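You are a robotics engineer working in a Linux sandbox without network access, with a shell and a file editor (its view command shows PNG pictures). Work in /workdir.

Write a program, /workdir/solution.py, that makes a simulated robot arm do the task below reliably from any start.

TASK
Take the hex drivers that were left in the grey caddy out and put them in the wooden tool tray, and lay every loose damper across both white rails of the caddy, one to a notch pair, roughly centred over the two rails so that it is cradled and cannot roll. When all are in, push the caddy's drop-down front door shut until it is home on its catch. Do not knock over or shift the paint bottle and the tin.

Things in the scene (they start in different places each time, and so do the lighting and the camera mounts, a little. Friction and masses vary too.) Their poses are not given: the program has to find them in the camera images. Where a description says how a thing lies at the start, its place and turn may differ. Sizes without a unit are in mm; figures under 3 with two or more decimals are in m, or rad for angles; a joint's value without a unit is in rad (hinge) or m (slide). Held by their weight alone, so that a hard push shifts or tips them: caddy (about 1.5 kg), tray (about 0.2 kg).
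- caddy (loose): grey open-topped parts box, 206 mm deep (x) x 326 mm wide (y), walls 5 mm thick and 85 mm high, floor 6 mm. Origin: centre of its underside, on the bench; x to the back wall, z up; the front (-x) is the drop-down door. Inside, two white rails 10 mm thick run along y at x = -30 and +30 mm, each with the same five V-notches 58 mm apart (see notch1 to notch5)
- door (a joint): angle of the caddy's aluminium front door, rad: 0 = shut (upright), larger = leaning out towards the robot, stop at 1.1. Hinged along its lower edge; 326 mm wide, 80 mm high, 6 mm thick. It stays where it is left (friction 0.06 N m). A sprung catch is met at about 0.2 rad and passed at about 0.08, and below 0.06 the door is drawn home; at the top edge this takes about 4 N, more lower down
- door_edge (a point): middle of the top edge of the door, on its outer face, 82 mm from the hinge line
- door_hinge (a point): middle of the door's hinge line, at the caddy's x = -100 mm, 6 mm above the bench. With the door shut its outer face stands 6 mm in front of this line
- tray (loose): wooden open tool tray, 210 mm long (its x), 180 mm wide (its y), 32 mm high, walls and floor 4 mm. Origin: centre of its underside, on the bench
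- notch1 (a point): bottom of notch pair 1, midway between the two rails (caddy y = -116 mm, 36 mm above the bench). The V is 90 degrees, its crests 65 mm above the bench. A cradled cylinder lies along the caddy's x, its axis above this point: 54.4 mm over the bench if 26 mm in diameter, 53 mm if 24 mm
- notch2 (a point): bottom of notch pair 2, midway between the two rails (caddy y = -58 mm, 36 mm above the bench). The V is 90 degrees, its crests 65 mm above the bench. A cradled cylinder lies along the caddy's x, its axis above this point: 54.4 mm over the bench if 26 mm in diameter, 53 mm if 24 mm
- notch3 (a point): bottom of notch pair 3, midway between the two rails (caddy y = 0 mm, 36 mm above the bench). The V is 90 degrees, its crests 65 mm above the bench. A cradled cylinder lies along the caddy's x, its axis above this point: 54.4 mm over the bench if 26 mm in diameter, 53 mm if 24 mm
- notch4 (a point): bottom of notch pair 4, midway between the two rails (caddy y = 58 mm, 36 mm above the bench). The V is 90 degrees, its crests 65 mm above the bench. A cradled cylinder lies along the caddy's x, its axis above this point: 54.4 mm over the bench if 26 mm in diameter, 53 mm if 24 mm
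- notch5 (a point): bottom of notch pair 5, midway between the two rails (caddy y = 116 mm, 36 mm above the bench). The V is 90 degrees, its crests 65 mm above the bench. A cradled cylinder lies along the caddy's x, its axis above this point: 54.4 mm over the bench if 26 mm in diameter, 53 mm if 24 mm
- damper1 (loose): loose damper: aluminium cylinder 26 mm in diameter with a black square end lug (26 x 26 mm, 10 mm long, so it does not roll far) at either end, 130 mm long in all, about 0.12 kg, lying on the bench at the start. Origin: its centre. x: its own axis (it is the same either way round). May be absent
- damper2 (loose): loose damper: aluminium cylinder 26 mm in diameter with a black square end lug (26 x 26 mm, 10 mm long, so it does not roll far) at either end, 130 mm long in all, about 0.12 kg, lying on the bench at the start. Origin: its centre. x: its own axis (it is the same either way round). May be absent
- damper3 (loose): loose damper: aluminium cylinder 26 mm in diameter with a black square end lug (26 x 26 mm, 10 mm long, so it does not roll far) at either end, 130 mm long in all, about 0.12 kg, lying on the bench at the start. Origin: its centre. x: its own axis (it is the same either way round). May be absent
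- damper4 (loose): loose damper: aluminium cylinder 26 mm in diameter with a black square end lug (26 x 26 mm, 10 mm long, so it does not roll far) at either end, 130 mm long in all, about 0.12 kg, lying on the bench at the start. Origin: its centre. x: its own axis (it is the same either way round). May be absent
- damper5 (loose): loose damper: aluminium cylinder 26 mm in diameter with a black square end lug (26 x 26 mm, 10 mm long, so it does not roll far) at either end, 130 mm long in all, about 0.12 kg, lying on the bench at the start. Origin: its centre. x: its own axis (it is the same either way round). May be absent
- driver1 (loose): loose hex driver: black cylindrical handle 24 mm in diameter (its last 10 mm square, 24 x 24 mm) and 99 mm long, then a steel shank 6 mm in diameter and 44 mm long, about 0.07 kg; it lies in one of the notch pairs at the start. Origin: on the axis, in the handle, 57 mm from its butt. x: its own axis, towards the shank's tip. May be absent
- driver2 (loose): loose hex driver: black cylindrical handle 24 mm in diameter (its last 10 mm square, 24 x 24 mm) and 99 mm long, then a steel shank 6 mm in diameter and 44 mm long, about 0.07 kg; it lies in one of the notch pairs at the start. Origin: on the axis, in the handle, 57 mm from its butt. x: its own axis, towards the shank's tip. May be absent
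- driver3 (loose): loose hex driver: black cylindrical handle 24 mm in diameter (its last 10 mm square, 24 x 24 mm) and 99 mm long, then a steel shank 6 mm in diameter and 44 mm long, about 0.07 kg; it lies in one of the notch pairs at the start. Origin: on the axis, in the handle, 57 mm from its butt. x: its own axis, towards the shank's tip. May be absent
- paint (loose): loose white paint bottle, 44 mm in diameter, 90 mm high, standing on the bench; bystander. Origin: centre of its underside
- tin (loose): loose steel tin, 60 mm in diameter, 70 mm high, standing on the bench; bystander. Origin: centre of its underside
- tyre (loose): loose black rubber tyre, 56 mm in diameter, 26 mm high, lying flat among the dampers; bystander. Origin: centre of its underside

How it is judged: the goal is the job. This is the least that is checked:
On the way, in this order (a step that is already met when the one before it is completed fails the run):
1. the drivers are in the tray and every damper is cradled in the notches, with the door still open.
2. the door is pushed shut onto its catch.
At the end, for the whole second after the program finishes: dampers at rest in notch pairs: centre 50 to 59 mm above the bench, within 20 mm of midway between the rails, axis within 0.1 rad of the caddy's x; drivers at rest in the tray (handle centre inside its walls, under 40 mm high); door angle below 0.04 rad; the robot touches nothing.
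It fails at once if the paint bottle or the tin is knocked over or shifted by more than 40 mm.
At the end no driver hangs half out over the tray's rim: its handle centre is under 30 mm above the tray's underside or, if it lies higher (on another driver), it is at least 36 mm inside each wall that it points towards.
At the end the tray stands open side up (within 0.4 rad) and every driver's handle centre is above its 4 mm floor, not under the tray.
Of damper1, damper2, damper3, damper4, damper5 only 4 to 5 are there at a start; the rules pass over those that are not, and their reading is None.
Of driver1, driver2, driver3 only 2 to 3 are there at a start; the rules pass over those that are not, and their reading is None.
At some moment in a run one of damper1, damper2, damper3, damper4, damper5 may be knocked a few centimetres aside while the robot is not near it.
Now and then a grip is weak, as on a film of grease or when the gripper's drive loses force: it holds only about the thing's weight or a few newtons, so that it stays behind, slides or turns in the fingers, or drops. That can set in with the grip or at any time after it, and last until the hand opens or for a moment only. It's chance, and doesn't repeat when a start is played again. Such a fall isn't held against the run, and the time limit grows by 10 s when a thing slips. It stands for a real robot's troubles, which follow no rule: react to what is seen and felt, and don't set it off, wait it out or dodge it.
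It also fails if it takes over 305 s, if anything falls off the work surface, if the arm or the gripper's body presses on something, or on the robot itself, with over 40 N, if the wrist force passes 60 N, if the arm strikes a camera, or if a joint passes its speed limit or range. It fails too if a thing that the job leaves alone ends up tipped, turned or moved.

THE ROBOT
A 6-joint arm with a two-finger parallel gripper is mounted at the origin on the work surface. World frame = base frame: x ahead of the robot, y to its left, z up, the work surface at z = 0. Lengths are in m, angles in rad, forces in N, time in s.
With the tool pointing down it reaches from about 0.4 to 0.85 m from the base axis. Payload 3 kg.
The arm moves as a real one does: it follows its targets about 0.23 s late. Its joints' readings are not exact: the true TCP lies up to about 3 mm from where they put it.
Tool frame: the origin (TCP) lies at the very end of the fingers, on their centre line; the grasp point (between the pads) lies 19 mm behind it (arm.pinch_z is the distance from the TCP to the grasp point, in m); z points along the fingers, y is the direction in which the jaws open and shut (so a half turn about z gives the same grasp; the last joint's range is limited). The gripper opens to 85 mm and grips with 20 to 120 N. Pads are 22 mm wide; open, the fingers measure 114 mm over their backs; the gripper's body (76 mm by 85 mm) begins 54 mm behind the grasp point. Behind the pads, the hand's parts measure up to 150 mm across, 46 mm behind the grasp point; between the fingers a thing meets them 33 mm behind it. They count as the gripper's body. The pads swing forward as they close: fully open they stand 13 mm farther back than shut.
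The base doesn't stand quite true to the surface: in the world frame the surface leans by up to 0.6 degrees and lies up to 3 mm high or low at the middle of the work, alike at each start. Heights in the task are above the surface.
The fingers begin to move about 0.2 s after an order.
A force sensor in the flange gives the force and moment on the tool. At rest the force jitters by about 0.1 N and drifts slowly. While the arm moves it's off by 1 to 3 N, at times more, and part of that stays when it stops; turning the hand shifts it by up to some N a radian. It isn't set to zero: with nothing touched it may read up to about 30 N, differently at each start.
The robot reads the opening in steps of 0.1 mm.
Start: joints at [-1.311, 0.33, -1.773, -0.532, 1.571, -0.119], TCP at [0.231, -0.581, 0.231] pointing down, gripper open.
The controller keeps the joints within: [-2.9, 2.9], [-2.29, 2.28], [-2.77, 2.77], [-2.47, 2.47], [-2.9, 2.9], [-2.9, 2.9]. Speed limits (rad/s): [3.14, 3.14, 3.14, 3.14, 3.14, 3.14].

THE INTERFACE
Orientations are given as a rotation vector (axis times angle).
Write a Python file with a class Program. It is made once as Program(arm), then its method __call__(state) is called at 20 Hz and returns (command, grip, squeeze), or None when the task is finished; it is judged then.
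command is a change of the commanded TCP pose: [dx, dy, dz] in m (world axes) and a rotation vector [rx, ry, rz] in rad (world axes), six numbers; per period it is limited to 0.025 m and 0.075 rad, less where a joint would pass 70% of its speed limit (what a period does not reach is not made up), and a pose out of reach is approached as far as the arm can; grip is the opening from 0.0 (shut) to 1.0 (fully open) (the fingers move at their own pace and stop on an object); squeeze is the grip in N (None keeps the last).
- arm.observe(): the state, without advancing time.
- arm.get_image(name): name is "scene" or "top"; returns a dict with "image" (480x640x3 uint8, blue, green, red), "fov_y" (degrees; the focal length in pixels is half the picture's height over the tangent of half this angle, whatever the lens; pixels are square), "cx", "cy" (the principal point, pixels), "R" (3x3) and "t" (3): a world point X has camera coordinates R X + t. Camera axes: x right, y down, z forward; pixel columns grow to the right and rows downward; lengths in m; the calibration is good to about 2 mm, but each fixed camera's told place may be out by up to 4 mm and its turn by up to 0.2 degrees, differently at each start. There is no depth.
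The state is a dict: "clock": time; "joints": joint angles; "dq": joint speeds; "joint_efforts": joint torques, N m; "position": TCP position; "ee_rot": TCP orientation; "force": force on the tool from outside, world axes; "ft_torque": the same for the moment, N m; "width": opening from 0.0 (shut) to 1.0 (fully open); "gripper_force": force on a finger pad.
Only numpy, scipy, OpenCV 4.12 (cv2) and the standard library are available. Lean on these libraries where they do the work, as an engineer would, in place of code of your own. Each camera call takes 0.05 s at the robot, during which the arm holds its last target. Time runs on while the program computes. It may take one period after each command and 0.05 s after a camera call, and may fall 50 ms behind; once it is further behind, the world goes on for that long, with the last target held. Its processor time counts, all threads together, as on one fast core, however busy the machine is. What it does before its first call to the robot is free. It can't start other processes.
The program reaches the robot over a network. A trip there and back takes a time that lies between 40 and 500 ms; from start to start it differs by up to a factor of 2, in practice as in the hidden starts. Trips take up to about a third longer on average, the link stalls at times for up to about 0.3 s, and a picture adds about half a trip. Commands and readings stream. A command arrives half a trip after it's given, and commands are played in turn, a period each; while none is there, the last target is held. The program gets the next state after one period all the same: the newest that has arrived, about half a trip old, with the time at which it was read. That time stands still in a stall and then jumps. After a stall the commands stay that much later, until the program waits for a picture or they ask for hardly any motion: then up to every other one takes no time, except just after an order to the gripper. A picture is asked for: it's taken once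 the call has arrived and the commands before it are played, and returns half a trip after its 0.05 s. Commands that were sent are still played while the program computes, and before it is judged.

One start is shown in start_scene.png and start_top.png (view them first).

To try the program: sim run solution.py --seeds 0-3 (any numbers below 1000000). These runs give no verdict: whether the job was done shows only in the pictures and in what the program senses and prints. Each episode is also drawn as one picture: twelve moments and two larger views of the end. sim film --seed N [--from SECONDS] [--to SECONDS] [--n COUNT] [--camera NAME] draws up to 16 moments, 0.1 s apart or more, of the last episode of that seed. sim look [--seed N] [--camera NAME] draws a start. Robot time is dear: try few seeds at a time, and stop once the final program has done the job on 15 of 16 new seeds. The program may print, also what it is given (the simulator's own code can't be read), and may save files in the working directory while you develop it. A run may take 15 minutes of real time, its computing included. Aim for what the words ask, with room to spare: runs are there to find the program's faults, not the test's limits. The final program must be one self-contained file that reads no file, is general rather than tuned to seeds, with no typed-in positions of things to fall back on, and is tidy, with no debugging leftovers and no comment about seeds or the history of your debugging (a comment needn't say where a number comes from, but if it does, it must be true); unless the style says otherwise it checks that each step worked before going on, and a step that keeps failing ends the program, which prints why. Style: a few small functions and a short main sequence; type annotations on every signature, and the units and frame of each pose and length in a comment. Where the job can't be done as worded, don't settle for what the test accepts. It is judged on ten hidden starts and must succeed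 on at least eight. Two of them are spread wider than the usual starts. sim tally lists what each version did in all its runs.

View /workdir/start_scene.png

View /workdir/start_top.png

```bash
cd /workdir; ls -la; sim --help; sim run --help; sim look --help; sim film --help; nproc; python3 -V
```

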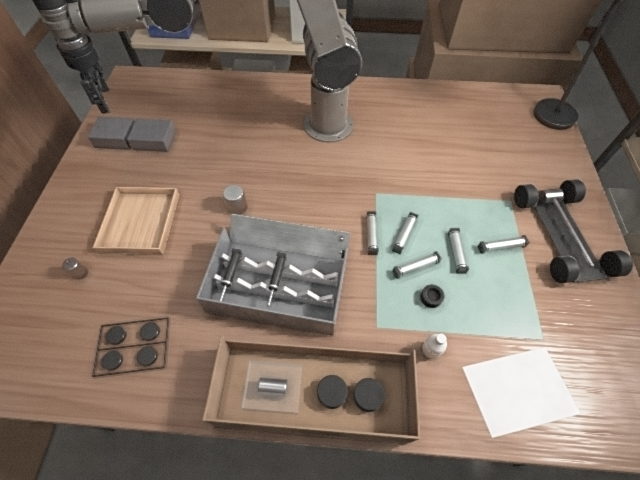

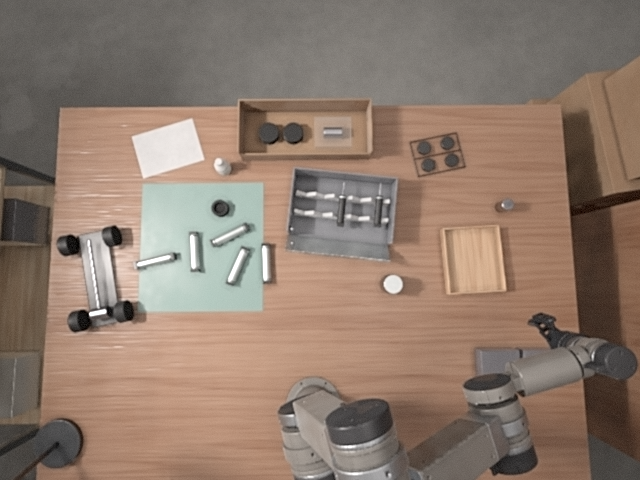

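```text
total 828
drwxr-xr-x  3 agent agent   4096 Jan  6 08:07 .
drwxr-xr-x 23 root  root    4096 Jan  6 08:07 ..
drwxr-xr-x  2 agent agent   4096 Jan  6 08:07 pics
-rw-r--r--  1 agent agent 420969 Jan  1  1970 start_scene.png
-rw-r--r--  1 agent agent 411687 Jan  1  1970 start_top.png
usage: sim [-h] {run,look,film,tally} ...

positional arguments:
  {run,look,film,tally}

options:
  -h, --help            show this help message and exit
usage: sim run [-h] [--seeds SEEDS] [--film] program

positional arguments:
  program

options:
  -h, --help     show this help message and exit
  --seeds SEEDS
  --film
usage: sim look [-h] [--seed SEED] [--camera CAMERA]

options:
  -h, --help       show this help message and exit
  --seed SEED
  --camera CAMERA
usage: sim film [-h] [--seed SEED] [--from START] [--to STOP] [--n N]
                [--camera CAMERA]

options:
  -h, --help       show this help message and exit
  --seed SEED
  --from START
  --to STOP
  --n N
  --camera CAMERA
4
Python 3.13.15
```

```bash
cd /workdir; mkdir -p data; cat > cap.py <<'E'
import numpy as np, pickle, time, os
class Program:
    def __init__(s, arm):
        s.arm=arm; s.n=0
    def __call__(s, st):
        d={c:[s.arm.get_image(c) for _ in range(2)] for c in ('scene','top')}
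        d['st']=st
        k=len(os.listdir('/workdir/data'))
        pickle.dump(d,open(f'/workdir/data/s{k:02d}_{os.getpid()}.pkl','wb'))
        print(k,st, s.arm.observe()['clock'], s.arm.pinch_z, dir(s.arm))
        for c in ('scene','top'): print({k:v for k,v in d[c][0].items() if k!='image'})
        return None
E
time sim run cap.py --seeds 0; ls data pics; time sim look --seed 1; python3 -c "import matplotlib"; pip list 2>/dev/null
```

```text
seed 0: ran (1.92 s)
  peaks (forces smoothed over 0.04 s; joint_speed as a share of its limit): {'wrist_N': 0.02, 'joint_speed': 0.0}
  printed:
    0 {'clock': 0.0, 'joints': array([-1.31092369,  0.33038118, -1.77326922, -0.5316689 ,  1.57080008,
           -0.11901644]), 'dq': array([ 0.00138057, -0.00092848, -0.00238743, -0.00074386, -0.00229717,
           -0.00023868]), 'joint_efforts': array([-1.55676616e-01, -4.92014767e+01,  2.30156087e+01, -5.65569549e+00,
           -2.95540083e-03,  5.25592745e-03]), 'position': array([ 0.23110159, -0.58045006,  0.23073641]), 'ee_rot': array([-2.59937917e+00,  1.76293254e+00,  1.40155399e-03]), 'force': array([  4.31043309,   7.65366522, -12.77963766]), 'ft_torque': array([ 0.24943556, -0.02386638,  0.0712931 ]), 'gripper_force': 0.0, 'width': 0.9998126463700234} 0.5833 0.0187 ['PlanningError', '__class__', '__delattr__', '__dict__', '__dir__', '__doc__', '__eq__', '__format__', '__ge__', '__getattribute__', '__getstate__', '__gt__', '__hash__', '__init__', '__init_subclass__', '__le__', '__lt__', '__module__', '__ne__', '__new__', '__reduce__', '__reduce_ex__', '__repr__', '__setattr__', '__sizeof__', '__str__', '__subclasshook__', '__weakref__', 'get_image', 'observe', 'pinch_z']
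    {'fov_y': 64.21909959418662, 'cx': 315.32704936192323, 'cy': 242.60501928525002, 'R': array([[-0.13427563,  0.99090617,  0.00866099],
           [ 0.86689426,  0.12169627, -0.4834091 ],
           [-0.48006707, -0.0574019 , -0.87535172]]), 't': array([ 0.07293833, -0.42702532,  1.30394061])}
    {'fov_y': 63.09739216679571, 'cx': 315.7622014220005, 'cy': 235.861188985693, 'R': array([[-0.00590871, -0.99997941, -0.00250291],
           [-0.99141008,  0.00618507, -0.1306438 ],
           [ 0.13065659,  0.00170947, -0.99142621]]), 't': array([-0.01437433,  0.54643618,  1.18085186])}
1 run
data:
s00_859.pkl

pics:
picture: /workdir/pics/look_1.png

real	0m3.186s
user	0m0.025s
sys	0m0.000s

real	0m1.683s
user	0m0.015s
sys	0m0.011s
Traceback (most recent call last):
  File "<string>", line 1, in <module>
    import matplotlib
ModuleNotFoundError: No module named 'matplotlib'
```

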